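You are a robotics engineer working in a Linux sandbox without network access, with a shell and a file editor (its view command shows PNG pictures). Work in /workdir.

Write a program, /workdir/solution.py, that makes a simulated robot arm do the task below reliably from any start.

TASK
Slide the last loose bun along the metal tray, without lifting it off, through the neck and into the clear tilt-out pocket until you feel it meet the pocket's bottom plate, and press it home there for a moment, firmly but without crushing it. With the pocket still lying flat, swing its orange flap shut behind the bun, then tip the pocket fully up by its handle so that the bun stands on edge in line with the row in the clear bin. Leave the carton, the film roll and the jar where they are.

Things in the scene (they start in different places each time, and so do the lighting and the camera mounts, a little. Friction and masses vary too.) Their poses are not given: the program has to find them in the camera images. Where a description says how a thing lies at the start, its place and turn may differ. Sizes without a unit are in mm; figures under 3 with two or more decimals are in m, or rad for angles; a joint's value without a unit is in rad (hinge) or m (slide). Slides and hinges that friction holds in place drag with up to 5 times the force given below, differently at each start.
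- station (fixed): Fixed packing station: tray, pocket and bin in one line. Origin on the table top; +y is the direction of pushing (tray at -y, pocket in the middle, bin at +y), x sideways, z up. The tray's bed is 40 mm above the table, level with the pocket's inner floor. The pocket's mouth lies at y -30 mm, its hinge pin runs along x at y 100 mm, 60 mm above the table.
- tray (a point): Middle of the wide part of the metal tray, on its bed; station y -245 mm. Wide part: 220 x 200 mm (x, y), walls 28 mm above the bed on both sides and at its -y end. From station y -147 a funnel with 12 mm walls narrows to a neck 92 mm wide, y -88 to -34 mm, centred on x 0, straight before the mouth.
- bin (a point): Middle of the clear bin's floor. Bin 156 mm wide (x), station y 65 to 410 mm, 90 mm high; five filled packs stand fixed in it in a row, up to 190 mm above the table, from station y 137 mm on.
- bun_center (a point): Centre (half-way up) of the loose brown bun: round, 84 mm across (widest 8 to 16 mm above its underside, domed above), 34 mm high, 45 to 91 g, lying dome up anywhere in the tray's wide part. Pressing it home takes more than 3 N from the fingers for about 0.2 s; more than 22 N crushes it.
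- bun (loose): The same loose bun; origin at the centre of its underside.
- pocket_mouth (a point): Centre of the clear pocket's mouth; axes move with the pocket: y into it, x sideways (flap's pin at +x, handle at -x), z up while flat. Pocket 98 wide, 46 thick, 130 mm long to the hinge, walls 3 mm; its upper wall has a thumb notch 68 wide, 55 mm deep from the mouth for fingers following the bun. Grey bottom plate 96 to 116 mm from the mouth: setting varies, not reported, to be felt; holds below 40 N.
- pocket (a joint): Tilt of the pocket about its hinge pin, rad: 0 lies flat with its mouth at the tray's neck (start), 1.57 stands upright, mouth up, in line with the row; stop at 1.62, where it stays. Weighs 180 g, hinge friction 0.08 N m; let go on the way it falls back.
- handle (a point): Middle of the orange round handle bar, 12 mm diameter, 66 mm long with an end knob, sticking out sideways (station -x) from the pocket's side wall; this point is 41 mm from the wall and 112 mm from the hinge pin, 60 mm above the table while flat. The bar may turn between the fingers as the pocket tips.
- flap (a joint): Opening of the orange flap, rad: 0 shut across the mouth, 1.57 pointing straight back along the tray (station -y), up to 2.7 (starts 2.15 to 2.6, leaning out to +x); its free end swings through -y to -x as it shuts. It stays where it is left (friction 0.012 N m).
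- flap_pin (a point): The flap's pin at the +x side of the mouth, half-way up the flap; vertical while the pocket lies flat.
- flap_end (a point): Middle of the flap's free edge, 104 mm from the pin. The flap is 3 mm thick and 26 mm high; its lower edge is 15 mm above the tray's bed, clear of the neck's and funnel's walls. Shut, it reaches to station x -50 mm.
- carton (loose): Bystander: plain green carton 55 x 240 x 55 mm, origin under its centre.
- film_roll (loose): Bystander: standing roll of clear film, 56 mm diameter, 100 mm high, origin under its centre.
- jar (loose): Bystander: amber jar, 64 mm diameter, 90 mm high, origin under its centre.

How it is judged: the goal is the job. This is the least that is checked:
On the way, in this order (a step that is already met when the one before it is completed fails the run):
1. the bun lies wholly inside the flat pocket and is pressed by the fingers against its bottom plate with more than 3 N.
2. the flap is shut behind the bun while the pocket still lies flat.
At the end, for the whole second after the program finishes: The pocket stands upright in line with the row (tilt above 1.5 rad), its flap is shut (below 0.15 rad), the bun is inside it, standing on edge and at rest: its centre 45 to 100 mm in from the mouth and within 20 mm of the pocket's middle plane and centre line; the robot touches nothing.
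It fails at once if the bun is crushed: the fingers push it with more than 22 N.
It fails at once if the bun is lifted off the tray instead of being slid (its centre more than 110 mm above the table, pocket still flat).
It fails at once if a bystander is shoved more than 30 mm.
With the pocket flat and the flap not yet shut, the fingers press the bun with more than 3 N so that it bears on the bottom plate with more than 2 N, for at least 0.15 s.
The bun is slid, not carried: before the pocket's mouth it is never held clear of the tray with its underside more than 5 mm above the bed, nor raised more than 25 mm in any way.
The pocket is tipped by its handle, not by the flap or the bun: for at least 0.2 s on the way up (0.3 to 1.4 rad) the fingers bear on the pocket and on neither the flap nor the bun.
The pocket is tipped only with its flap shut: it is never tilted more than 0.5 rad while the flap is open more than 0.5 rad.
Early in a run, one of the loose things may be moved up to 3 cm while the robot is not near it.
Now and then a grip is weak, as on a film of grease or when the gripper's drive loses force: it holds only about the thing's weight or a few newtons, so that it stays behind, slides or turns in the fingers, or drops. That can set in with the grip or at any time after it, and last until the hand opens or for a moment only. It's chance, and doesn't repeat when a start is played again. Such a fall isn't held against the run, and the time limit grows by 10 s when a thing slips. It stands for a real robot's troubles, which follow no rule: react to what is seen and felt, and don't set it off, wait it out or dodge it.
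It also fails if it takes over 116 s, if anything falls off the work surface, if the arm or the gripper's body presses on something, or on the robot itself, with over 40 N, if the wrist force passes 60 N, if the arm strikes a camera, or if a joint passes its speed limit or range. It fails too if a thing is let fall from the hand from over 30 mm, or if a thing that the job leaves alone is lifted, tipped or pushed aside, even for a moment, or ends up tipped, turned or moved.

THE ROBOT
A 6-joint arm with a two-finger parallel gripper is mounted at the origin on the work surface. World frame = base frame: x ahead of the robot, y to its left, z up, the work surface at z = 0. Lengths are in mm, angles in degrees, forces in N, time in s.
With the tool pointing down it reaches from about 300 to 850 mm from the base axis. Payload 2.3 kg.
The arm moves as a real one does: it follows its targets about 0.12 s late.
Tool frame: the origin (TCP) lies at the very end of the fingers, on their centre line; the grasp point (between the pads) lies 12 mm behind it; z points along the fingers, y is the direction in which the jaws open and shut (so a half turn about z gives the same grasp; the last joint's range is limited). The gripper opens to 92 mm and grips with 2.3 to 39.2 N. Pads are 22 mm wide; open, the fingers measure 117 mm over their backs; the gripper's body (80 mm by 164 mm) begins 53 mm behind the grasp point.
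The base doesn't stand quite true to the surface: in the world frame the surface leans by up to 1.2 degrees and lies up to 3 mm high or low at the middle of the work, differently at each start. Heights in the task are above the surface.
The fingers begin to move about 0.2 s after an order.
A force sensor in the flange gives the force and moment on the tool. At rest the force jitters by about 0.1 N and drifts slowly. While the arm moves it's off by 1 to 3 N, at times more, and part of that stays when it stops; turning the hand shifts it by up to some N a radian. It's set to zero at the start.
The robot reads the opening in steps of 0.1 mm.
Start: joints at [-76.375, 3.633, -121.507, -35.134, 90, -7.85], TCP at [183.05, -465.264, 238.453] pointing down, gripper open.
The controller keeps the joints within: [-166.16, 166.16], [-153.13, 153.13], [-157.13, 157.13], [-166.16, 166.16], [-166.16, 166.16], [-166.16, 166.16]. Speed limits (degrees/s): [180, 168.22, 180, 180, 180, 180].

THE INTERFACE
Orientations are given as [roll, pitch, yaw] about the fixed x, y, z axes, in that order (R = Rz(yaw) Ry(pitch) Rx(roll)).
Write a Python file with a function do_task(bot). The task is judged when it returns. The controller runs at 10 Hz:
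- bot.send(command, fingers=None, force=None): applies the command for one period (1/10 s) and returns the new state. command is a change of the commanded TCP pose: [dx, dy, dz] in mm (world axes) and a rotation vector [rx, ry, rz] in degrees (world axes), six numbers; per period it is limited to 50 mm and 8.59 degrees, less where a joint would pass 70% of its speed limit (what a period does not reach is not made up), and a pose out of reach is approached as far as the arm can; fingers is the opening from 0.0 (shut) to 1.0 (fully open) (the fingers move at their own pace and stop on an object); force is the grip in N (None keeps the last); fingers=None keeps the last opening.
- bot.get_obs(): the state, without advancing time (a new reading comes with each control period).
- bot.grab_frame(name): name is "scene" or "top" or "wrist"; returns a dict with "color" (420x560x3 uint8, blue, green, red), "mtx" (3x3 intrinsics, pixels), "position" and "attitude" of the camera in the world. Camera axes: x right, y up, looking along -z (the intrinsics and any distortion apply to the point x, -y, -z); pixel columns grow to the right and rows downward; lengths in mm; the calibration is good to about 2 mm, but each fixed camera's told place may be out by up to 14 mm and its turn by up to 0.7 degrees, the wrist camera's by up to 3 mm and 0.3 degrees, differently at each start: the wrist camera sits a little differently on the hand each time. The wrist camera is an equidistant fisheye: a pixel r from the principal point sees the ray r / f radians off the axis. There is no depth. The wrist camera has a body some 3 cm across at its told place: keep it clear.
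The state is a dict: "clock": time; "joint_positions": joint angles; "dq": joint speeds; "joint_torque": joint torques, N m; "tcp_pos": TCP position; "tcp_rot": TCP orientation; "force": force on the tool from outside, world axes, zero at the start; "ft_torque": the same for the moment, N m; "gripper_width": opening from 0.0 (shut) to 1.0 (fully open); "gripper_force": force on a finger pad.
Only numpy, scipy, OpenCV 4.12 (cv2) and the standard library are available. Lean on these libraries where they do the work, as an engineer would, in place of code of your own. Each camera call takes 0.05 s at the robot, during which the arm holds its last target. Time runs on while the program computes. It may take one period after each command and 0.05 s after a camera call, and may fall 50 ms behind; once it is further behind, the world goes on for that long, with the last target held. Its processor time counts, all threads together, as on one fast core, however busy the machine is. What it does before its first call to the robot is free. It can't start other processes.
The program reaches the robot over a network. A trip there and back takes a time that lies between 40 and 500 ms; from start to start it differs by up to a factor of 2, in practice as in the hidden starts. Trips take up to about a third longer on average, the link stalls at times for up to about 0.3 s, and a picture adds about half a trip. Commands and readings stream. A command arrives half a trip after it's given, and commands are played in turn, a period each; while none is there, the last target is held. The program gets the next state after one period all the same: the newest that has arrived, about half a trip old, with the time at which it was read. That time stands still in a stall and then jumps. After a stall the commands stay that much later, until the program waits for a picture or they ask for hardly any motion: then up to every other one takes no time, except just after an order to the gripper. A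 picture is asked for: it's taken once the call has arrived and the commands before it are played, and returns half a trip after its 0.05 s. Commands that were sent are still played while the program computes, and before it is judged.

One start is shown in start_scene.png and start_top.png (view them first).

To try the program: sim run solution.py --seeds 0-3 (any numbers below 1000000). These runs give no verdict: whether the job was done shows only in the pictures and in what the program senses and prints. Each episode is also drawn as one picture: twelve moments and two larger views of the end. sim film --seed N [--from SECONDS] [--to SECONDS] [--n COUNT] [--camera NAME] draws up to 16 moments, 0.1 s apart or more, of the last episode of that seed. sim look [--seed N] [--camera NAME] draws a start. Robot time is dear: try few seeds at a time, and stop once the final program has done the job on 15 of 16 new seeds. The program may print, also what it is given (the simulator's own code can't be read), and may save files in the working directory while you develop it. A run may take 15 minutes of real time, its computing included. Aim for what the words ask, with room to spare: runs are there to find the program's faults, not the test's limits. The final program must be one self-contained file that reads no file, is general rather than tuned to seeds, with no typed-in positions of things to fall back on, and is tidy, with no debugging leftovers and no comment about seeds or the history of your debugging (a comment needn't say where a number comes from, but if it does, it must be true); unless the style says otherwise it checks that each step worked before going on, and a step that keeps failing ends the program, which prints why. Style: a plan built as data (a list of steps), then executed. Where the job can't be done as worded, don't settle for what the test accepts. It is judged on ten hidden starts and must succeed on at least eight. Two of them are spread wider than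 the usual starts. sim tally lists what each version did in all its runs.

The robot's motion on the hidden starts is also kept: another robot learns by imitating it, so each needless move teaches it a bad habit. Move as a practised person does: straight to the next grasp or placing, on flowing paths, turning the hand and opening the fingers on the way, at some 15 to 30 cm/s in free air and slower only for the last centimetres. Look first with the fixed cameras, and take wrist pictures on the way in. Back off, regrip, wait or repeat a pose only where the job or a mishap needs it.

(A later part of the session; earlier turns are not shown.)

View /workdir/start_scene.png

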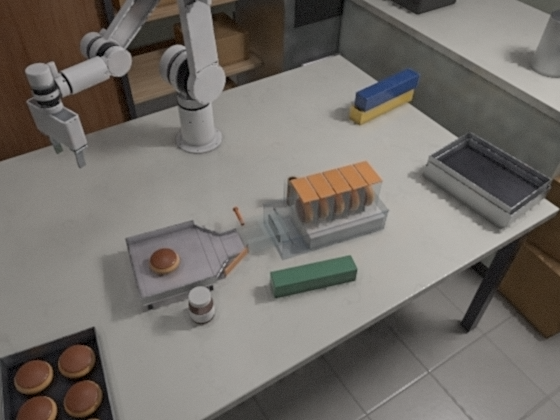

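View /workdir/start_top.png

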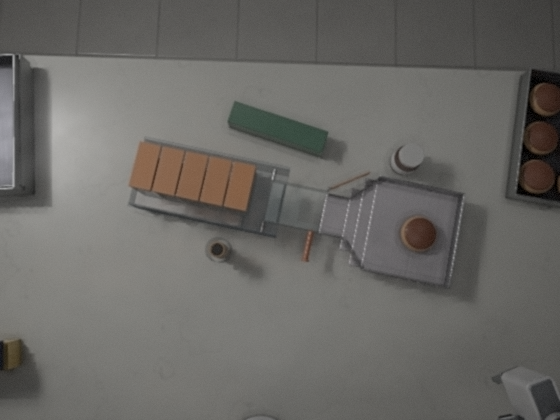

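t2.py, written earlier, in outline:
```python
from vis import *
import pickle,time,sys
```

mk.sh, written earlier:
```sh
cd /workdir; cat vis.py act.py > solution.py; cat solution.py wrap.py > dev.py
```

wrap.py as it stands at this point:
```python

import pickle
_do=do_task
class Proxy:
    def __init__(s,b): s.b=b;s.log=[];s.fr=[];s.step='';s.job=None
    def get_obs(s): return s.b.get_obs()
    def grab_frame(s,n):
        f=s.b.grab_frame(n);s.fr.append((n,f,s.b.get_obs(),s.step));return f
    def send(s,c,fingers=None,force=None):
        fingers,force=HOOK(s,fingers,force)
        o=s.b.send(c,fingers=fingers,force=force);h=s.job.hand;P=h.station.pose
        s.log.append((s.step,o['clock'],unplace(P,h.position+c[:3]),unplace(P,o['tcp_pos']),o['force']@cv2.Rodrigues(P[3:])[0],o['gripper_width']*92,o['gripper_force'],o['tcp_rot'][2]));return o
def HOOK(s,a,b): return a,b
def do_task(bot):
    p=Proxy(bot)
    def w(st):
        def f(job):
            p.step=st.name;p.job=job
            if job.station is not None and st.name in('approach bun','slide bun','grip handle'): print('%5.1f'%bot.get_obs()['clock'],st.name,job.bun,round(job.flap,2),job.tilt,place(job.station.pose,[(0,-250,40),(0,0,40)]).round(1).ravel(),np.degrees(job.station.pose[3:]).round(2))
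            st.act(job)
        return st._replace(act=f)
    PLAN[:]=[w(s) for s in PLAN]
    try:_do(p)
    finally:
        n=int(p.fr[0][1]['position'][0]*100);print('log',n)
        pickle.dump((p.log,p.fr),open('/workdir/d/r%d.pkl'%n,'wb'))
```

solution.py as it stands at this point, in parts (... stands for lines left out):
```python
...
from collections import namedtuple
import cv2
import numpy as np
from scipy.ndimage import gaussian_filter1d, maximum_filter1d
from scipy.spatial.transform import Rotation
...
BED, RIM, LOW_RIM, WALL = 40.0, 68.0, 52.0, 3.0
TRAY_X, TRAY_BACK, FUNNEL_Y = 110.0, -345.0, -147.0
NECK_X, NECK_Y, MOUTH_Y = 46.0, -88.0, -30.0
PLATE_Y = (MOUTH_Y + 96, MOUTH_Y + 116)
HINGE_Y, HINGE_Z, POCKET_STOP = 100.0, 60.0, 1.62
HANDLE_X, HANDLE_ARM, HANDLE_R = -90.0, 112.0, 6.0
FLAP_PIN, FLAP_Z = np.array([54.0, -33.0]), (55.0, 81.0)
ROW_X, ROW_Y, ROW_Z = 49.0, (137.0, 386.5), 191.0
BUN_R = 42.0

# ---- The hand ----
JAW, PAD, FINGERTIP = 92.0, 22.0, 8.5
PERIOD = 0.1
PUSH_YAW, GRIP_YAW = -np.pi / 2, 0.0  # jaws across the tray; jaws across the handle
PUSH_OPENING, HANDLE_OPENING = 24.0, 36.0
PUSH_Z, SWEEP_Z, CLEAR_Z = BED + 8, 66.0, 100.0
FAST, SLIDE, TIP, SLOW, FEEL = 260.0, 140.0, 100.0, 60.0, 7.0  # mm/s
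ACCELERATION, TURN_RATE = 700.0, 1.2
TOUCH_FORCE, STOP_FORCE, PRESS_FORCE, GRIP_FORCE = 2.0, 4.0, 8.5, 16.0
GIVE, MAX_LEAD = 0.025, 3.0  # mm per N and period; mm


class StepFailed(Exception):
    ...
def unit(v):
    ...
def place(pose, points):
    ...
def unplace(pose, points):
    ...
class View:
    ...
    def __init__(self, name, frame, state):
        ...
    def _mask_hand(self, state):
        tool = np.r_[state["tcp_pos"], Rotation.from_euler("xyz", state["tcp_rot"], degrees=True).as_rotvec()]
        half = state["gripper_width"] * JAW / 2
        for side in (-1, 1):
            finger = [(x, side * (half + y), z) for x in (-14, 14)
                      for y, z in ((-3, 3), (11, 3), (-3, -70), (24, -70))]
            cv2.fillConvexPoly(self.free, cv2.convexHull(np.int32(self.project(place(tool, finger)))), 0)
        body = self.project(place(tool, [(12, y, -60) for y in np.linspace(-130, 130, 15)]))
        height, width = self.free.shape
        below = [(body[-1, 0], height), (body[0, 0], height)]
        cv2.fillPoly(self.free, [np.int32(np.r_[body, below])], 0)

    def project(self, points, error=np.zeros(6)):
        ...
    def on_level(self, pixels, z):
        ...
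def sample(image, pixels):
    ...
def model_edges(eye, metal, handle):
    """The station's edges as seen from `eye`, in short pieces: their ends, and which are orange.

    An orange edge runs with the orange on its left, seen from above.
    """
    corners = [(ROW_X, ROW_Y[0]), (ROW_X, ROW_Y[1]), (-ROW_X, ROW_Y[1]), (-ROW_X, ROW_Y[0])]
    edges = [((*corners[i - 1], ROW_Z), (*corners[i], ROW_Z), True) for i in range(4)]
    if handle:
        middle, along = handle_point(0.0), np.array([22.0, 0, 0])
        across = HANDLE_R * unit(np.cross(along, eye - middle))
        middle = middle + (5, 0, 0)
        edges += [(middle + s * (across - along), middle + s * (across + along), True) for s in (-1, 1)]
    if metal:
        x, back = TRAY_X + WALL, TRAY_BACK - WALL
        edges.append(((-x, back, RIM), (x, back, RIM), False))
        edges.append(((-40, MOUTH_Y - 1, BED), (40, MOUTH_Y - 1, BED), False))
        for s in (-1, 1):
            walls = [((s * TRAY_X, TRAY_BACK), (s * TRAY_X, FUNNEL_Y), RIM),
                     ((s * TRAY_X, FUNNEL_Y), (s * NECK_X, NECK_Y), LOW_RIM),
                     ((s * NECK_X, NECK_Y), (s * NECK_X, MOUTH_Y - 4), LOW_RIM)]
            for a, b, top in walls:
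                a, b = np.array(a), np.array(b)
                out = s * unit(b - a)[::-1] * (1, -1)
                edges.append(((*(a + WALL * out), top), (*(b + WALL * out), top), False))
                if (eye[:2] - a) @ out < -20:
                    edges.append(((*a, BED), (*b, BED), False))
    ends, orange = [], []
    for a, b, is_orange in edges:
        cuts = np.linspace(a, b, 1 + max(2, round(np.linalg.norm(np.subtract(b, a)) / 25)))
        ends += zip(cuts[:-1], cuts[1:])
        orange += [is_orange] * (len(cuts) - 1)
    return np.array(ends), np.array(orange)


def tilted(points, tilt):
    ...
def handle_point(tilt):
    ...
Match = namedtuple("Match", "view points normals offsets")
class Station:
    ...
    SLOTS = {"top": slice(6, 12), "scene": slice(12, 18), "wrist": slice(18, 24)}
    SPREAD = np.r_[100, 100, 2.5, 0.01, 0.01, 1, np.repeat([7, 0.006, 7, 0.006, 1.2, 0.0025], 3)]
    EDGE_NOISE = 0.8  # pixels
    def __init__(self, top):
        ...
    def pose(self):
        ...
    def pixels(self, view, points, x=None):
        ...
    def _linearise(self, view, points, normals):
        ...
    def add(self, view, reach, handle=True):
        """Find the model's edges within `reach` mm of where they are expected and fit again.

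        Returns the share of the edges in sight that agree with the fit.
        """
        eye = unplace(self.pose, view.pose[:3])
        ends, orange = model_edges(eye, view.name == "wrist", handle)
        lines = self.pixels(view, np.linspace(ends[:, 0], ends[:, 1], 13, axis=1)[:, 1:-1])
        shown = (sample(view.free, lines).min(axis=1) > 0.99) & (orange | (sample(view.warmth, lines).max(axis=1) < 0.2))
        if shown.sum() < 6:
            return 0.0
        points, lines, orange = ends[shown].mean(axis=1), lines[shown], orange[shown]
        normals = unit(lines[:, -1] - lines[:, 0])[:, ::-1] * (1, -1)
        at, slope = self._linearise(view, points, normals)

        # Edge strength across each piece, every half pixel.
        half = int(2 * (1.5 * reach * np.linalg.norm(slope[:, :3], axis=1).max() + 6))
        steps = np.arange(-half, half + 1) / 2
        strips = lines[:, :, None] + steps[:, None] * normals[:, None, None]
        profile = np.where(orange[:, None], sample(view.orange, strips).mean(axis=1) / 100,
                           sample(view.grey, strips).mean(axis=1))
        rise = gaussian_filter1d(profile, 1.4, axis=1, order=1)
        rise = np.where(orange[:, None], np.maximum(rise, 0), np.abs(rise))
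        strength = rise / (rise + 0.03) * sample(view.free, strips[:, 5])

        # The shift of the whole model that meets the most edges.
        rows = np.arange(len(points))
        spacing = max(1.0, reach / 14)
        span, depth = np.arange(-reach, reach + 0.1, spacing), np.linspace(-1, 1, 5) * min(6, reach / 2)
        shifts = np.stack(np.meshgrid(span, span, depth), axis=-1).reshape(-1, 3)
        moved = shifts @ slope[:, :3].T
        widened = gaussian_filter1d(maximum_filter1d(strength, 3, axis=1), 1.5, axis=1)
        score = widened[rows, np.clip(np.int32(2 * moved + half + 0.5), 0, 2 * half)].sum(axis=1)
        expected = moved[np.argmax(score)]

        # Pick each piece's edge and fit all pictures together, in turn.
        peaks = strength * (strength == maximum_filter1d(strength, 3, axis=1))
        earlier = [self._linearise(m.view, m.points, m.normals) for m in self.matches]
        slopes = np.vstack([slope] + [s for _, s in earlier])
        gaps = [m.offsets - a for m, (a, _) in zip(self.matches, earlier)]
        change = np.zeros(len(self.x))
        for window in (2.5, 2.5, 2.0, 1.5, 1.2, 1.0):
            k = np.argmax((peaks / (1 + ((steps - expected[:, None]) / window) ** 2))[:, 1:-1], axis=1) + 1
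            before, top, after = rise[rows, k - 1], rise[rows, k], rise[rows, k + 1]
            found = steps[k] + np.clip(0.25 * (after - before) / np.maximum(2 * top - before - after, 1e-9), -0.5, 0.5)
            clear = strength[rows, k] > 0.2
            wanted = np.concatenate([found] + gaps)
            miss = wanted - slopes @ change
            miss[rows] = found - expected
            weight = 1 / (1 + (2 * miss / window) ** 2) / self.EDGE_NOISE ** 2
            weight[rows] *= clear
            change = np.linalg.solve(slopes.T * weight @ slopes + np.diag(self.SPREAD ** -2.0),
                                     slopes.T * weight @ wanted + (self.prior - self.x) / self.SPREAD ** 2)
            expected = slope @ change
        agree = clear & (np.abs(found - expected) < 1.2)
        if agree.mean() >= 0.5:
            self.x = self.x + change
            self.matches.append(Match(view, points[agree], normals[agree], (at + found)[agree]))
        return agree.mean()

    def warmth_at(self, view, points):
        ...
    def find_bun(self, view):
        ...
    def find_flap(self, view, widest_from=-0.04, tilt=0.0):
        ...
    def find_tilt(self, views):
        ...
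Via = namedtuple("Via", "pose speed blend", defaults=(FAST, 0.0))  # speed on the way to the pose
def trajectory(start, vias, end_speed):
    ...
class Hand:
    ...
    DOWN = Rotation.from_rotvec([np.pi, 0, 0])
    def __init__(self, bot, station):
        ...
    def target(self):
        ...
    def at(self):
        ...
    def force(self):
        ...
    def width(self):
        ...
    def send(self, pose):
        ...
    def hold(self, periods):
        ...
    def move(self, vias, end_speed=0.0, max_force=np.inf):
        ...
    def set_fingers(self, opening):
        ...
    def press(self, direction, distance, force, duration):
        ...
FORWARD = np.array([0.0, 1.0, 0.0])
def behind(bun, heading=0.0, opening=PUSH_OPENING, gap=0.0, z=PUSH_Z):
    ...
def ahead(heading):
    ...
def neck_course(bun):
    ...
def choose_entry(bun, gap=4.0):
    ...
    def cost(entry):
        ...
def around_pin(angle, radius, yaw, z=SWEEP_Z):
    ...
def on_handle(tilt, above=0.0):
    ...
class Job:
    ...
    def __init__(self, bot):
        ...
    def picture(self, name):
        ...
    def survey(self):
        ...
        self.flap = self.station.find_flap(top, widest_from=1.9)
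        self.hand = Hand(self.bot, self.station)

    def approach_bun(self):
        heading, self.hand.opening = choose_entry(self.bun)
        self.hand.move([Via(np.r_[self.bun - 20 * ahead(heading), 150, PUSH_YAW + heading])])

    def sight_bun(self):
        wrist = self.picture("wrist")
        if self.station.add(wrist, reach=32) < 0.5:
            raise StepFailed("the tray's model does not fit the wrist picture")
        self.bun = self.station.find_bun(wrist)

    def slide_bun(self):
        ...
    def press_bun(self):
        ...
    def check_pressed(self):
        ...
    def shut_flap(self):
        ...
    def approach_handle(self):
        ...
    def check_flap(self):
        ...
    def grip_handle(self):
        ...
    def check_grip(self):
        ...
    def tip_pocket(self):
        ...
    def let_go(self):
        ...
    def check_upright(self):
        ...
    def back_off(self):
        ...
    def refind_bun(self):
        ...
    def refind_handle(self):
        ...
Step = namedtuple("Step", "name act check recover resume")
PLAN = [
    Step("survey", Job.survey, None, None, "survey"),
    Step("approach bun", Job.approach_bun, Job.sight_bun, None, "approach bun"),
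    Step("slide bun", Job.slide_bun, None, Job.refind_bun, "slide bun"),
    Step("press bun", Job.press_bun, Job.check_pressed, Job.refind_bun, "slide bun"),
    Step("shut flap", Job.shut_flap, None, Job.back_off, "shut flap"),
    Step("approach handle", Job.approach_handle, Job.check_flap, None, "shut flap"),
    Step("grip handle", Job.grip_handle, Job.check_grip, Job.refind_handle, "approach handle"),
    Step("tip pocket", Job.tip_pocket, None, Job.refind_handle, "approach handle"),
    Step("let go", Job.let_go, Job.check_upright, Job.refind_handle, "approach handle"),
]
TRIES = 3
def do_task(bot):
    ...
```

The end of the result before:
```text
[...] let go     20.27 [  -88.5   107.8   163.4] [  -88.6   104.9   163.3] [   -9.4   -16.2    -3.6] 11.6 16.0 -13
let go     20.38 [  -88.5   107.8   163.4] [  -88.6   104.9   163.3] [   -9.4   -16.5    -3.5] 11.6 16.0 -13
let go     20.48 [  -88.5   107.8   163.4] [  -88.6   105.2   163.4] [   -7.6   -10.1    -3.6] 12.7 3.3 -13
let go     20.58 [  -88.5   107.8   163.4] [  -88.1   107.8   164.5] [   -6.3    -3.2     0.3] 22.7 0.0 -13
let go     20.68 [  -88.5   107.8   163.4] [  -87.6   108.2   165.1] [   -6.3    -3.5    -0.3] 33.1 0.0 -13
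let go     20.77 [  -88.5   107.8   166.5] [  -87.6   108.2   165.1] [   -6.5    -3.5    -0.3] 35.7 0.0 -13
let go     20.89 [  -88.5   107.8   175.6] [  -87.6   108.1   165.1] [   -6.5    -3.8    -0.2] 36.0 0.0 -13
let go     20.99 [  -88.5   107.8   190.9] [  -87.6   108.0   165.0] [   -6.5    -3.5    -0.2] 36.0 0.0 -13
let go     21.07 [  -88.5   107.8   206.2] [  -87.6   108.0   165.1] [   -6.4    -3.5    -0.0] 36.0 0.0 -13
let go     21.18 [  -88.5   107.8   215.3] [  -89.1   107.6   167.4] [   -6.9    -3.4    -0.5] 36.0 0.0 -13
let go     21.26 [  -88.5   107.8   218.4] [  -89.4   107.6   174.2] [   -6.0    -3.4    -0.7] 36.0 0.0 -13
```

```bash
cd /workdir; cat > t3.py <<'E'
from t2 import *
I=[]
for n in sys.argv[1:]:
    L,fr=pickle.load(open('d/r%s.pkl'%n,'rb'))
    V=[View(a,f,o) for a,f,o,_ in fr[:3]]
    S=Station(V[0]);row=[]
    for i,v in enumerate(V):
        a=S.add(v,[10,32,8][i]);print(n,i,'%.2f'%a,place(S.pose,KEY).ravel(),np.degrees(S.pose[3:]))
        if i:
            row.append(draw(S,v,fr[i][1],1.6));o=fr[i][2]
            tool=np.r_[o["tcp_pos"], Rotation.from_euler("xyz", o["tcp_rot"], degrees=True).as_rotvec()];print('   cam in tool',unplace(tool,v.pose[:3]),o['dq'])
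    I.append(np.hstack(row))
cv2.imwrite('pics/z.png',np.vstack(I))
E
python3 t3.py 42878 42264
```

View /workdir/pics/z.png

```text
42878 0 1.00 [ 588.89 -296.84   37.28  534.04  -22.27   39.49  426.37   57.13  172.26] [ 0.45  0.03 11.3 ]
42878 1 0.95 [ 596.25 -299.93   39.66  539.62  -25.71   40.59  431.64   53.65  173.12] [ 0.18  0.15 11.67]
   cam in tool [  80.48  -18.32 -152.58] [-0.26  0.01  0.61  0.05 -0.34  1.11]
42878 2 0.82 [ 601.31 -303.52   39.93  544.81  -29.28   41.06  437.43   50.15  174.04] [ 0.19  0.39 11.64]
   cam in tool [  78.86  -18.78 -152.89] [ 0.23 -0.13 -0.14 -0.56 -0.37  0.41]
42264 0 1.00 [ 526.53 -381.74   37.84  577.56 -106.45   40.8   506.83    6.94  173.71] [  0.6   -0.15 -10.5 ]
42264 1 0.93 [ 522.23 -368.5    34.16  572.64  -93.13   39.2   502.1    19.01  173.27] [  1.05   0.09 -10.37]
   cam in tool [  80.15  -18.32 -152.64] [ 0.93  1.15  1.96  0.41 -0.17  2.34]
42264 2 0.55 [ 526.6  -373.35   33.45  576.16  -97.84   39.41  505.77   13.54  174.18] [  1.25   0.32 -10.19]
   cam in tool [  79.23  -18.93 -153.15] [ 0.43 -0.02 -0.76 -0.55 -0.28  1.52]
```

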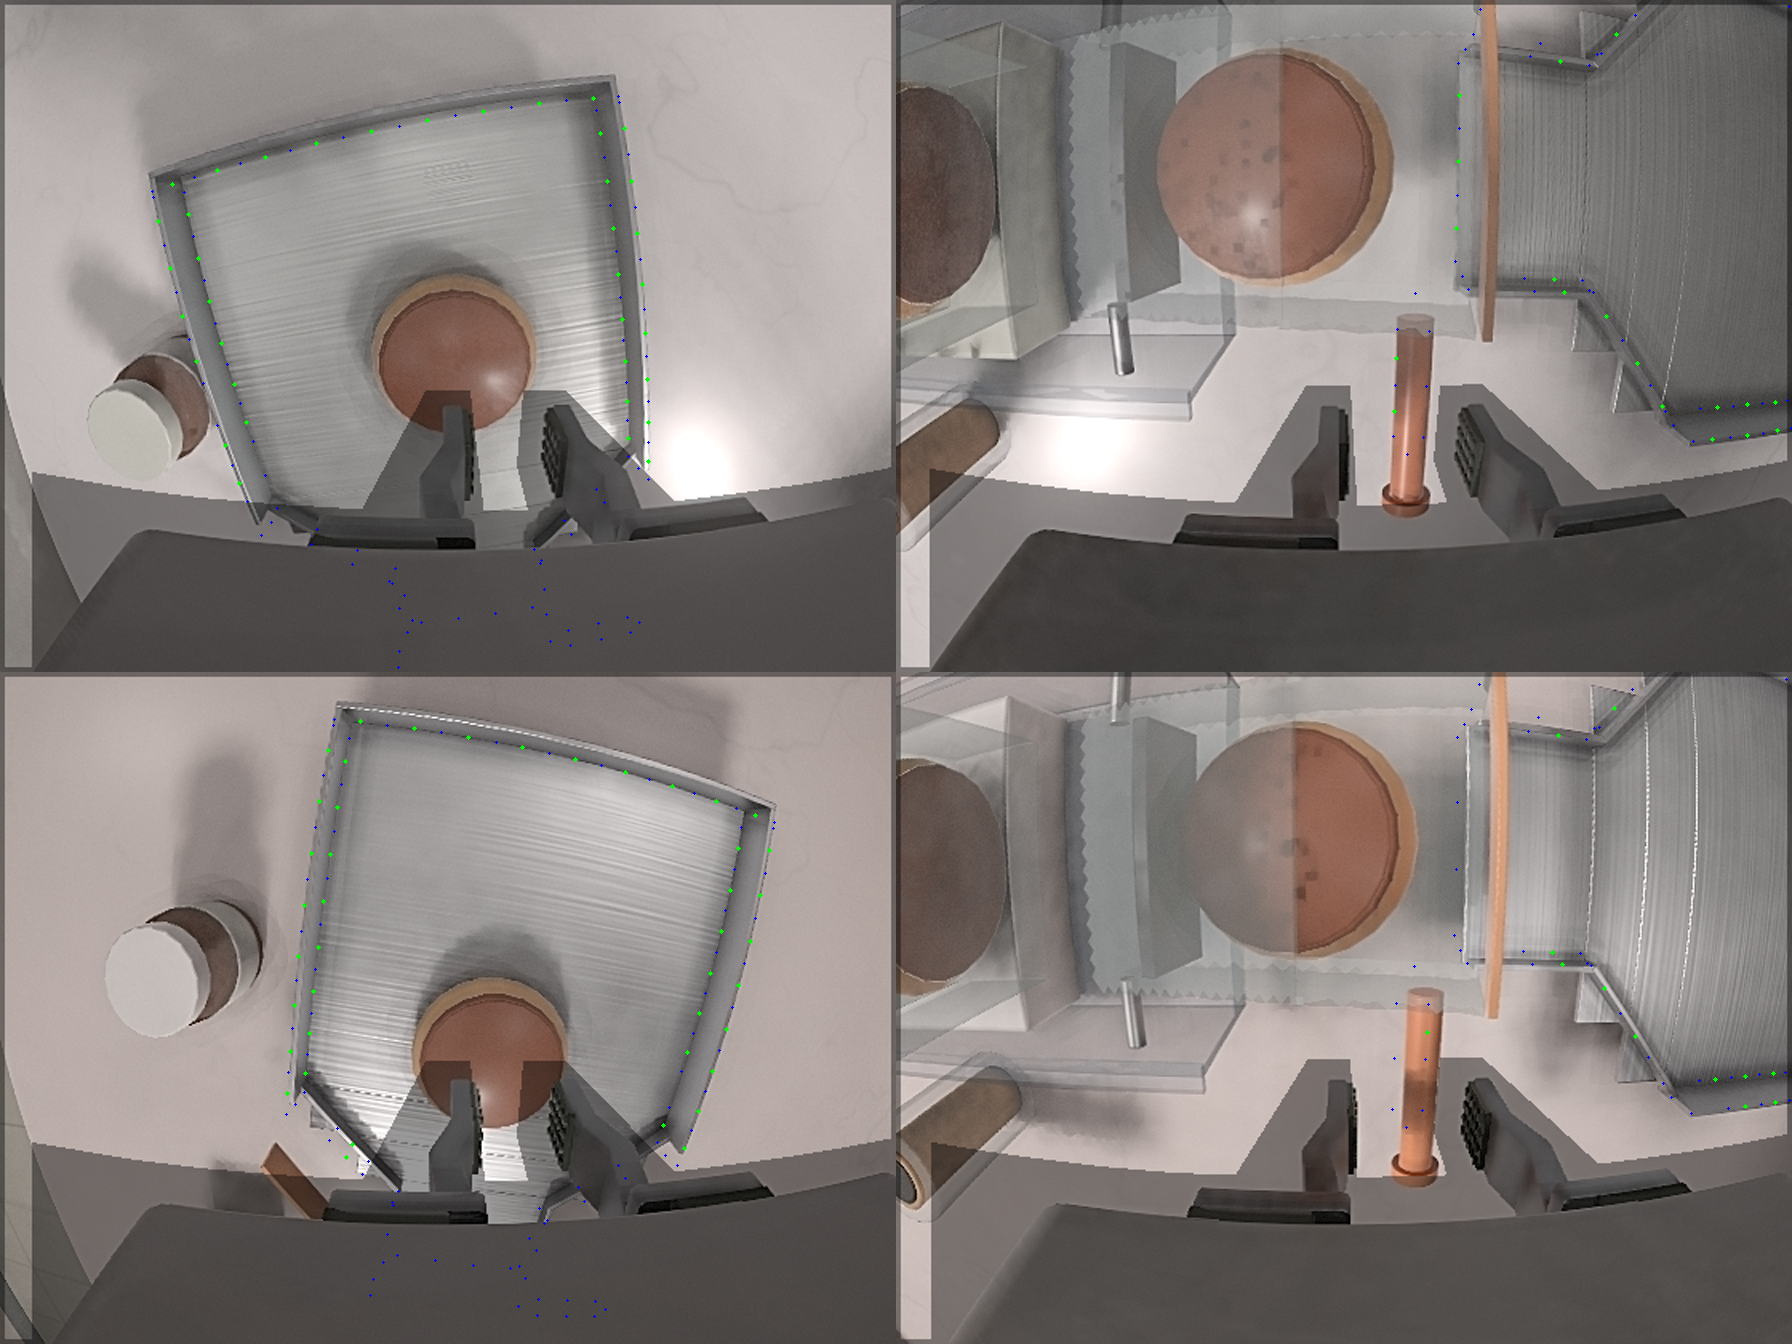

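```bash
cd /workdir; cat > ed.py <<'E'
class Ed:
    def __init__(e,f): e.f=f;e.s=open(f).read()
    def between(e,a,b,new):
        i=e.s.index(a);j=e.s.index(b,i);e.s=e.s[:i]+new+e.s[j:];e.save()
    def rep(e,a,b):
        assert a in e.s,a
        e.s=e.s.replace(a,b);e.save()
    def save(e): open(e.f,'w').write(e.s)
E
python3 - <<'E'
from ed import Ed
v=Ed('vis.py')
v.between("        x, back = TRAY_X + WALL","    ends, orange = [], []",'''        edges.append(((-40, MOUTH_Y - 1, BED), (40, MOUTH_Y - 1, BED), False))
        walls = [((-TRAY_X, TRAY_BACK), (TRAY_X, TRAY_BACK), RIM, 1)]
        for s in (-1, 1):
            walls += [((s * TRAY_X, TRAY_BACK), (s * TRAY_X, FUNNEL_Y), RIM, s),
                      ((s * TRAY_X, FUNNEL_Y), (s * NECK_X, NECK_Y), LOW_RIM, s),
                      ((s * NECK_X, NECK_Y), (s * NECK_X, MOUTH_Y - 4), LOW_RIM, s)]
        for a, b, top, s in walls:
            out = s * unit(np.subtract(b, a))[::-1] * (1, -1)
            lines = [(WALL, top), (0, top)]
            if (eye[:2] - a) @ out < -20:  # the foot of the wall shows from inside
                lines.append((0, BED))
            edges += [((*(a + offset * out), z), (*(b + offset * out), z), False) for offset, z in lines]
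''')
v.rep('''        expected = moved[np.argmax(score)]
''','''        best = np.argmax(score)
        expected = moved[best]
        rival = score[np.linalg.norm((shifts - shifts[best])[:, :2], axis=1) > 6].max()
        self.dbg = (score[best], score[best] - rival, shifts[best], len(rows))
''')
v.rep("(12, y, -60)","(12, y, -64)")
a=Ed('act.py')
a.between("        heading, self.hand.opening = choose_entry","    def sight_bun",'''        """Go above the bun, to where the wrist camera has both the back wall and the funnel in sight."""
        self.hand.opening = choose_entry(self.bun)[1]
        self.hand.move([Via((min(self.bun[0], 0) - 15, np.clip(self.bun[1] - 30, -240, -205), LOOK_Z, PUSH_YAW))])

''')
v.rep("PUSH_Z, SWEEP_Z, CLEAR_Z = BED + 8, 66.0, 100.0","PUSH_Z, SWEEP_Z, CLEAR_Z, LOOK_Z = BED + 8, 66.0, 100.0, 175.0")
E
python3 t3.py 42878 42264 43636 41463 | grep -v cam
sh mk.sh; (cat solution.py; cat <<'E'
import pickle
def do_task(bot):
    j=Job(bot);fr=[]
    def pic(n):
        f=bot.grab_frame(n);fr.append((n,f,bot.get_obs(),''));return View(n,f,bot.get_obs())
    j.picture=pic
    j.survey();j.approach_bun();pic('wrist')
    j.hand.opening=36;j.hand.move([Via((-88,-12,112,0))]);pic('wrist');pic('top')
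    n=int(fr[0][1]['position'][0]*100);print('log',n);pickle.dump(([],fr),open('/workdir/d/r%d.pkl'%n,'wb'))
E
) > lk.py; sim run lk.py --seeds 4-15 > out.txt; grep -v -e peaks -e printed -e drawn out.txt | paste - -
cat > t4.py <<'E'
from t2 import *
import glob,re
np.set_printoptions(precision=1)
I=[]
for fn in (['d/r%s.pkl'%n for n in re.findall(r'log (\d+)',open('out.txt').read())] if len(sys.argv)<2 else sorted(glob.glob('d/r*.pkl'))):
    L,fr=pickle.load(open(fn,'rb'))
    V=[View(a,f,o) for a,f,o,_ in fr[:4]]
    S=Station(V[0]);a0=S.add(V[0],10);b0=S.find_bun(V[0]);a1=S.add(V[1],32);d1=S.dbg;b1=S.find_bun(V[1]);P1=place(S.pose,KEY[:2]);I.append(draw(S,V[1],fr[1][1],1)[:350,50:500])
    a2=S.add(V[2],8)
    print(fn[3:8],'%.2f %.2f %.2f'%(a0,a1,a2),'sc %.0f lead %.1f'%d1[:2],d1[2],'| %.0f %.1f'%S.dbg[:2],'err',(unplace(S.pose,P1)-KEY[:2]).ravel(),'cam',S.x[18:21],b0,b1,S.find_bun(V[3]) if V[3].name=='top' else '')
I=(I*12)[:12]
cv2.imwrite('pics/z.png',np.vstack([np.hstack(I[i:i+4]) for i in(0,4,8)]))
E
python3 t4.py
```

View /workdir/pics/z.png

```text
42878 0 1.00 [ 588.89 -296.84   37.28  534.04  -22.27   39.49  426.37   57.13  172.26] [ 0.45  0.03 11.3 ]
42878 1 0.94 [ 597.31 -306.54   39.3   540.63  -32.35   41.25  432.25   46.42  173.82] [ 0.41 -0.04 11.68]
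42878 2 0.87 [ 597.64 -308.63   39.66  540.83  -34.46   40.98  432.85   44.66  173.67] [ 0.26  0.16 11.71]
42264 0 1.00 [ 526.53 -381.74   37.84  577.56 -106.45   40.8   506.83    6.94  173.71] [  0.6   -0.15 -10.5 ]
42264 1 0.93 [ 520.87 -377.66   33.78  570.15 -102.09   39.31  500.19    9.32  174.29] [  1.19   0.56 -10.13]
42264 2 0.69 [ 520.84 -380.17   33.49  569.82 -104.55   39.05  500.02    6.72  174.22] [  1.2    0.68 -10.07]
43636 0 1.00 [ 515.84 -317.28   37.74  577.41  -44.15   40.46  511.32   71.94  173.42] [  0.55  -0.06 -12.7 ]
43636 1 0.93 [ 512.19 -312.94   39.96  571.72  -39.36   43.18  504.94   75.96  176.47] [  0.67   0.03 -12.28]
43636 2 0.97 [ 512.18 -314.79   40.06  570.88  -41.03   42.35  503.08   74.69  174.78] [  0.44  -0.29 -12.1 ]
41463 0 1.00 [ 566.17 -230.56   38.59  555.85   49.25   40.08  462.21  145.16  172.58] [ 0.3  -0.02  2.11]
41463 1 0.98 [ 568.59 -219.29   36.89  556.77   60.45   39.72  461.5   155.18  171.9 ] [ 0.59 -0.5   2.42]
41463 2 0.90 [ 568.65 -218.04   37.14  557.09   61.71   39.66  461.73  156.67  171.62] [ 0.53 -0.58  2.36]
seed 4: ran (6.28 s)	    log 42561
seed 5: ran (7.27 s)	    log 42309
seed 6: ran (6.72 s)	    log 46368
seed 7: ran (6.71 s)	    log 39202
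seed 8: ran (6.92 s)	    log 45299
seed 9: ran (6.59 s)	    log 44466
seed 10: ran (6.17 s)	    log 46689
seed 11: ran (6.42 s)	    log 40572
seed 12: ran (6.67 s)	    log 41211
seed 13: ran (6.92 s)	    log 46122
seed 14: ran (6.15 s)	    log 43140
seed 15: ran (5.92 s)	    log 42010
12 run	
Traceback (most recent call last):
  File "/workdir/t4.py", line 8, in <module>
    S=Station(V[0]);a0=S.add(V[0],10);b0=S.find_bun(V[0]);a1=S.add(V[1],32);d1=S.dbg;b1=S.find_bun(V[1]);P1=place(S.pose,KEY[:2]);I.append(draw(S,V[1],fr[1][1],1)[:350,50:500])
                                         ^^^^^^^^^^
AttributeError: 'Station' object has no attribute 'find_bun'
```

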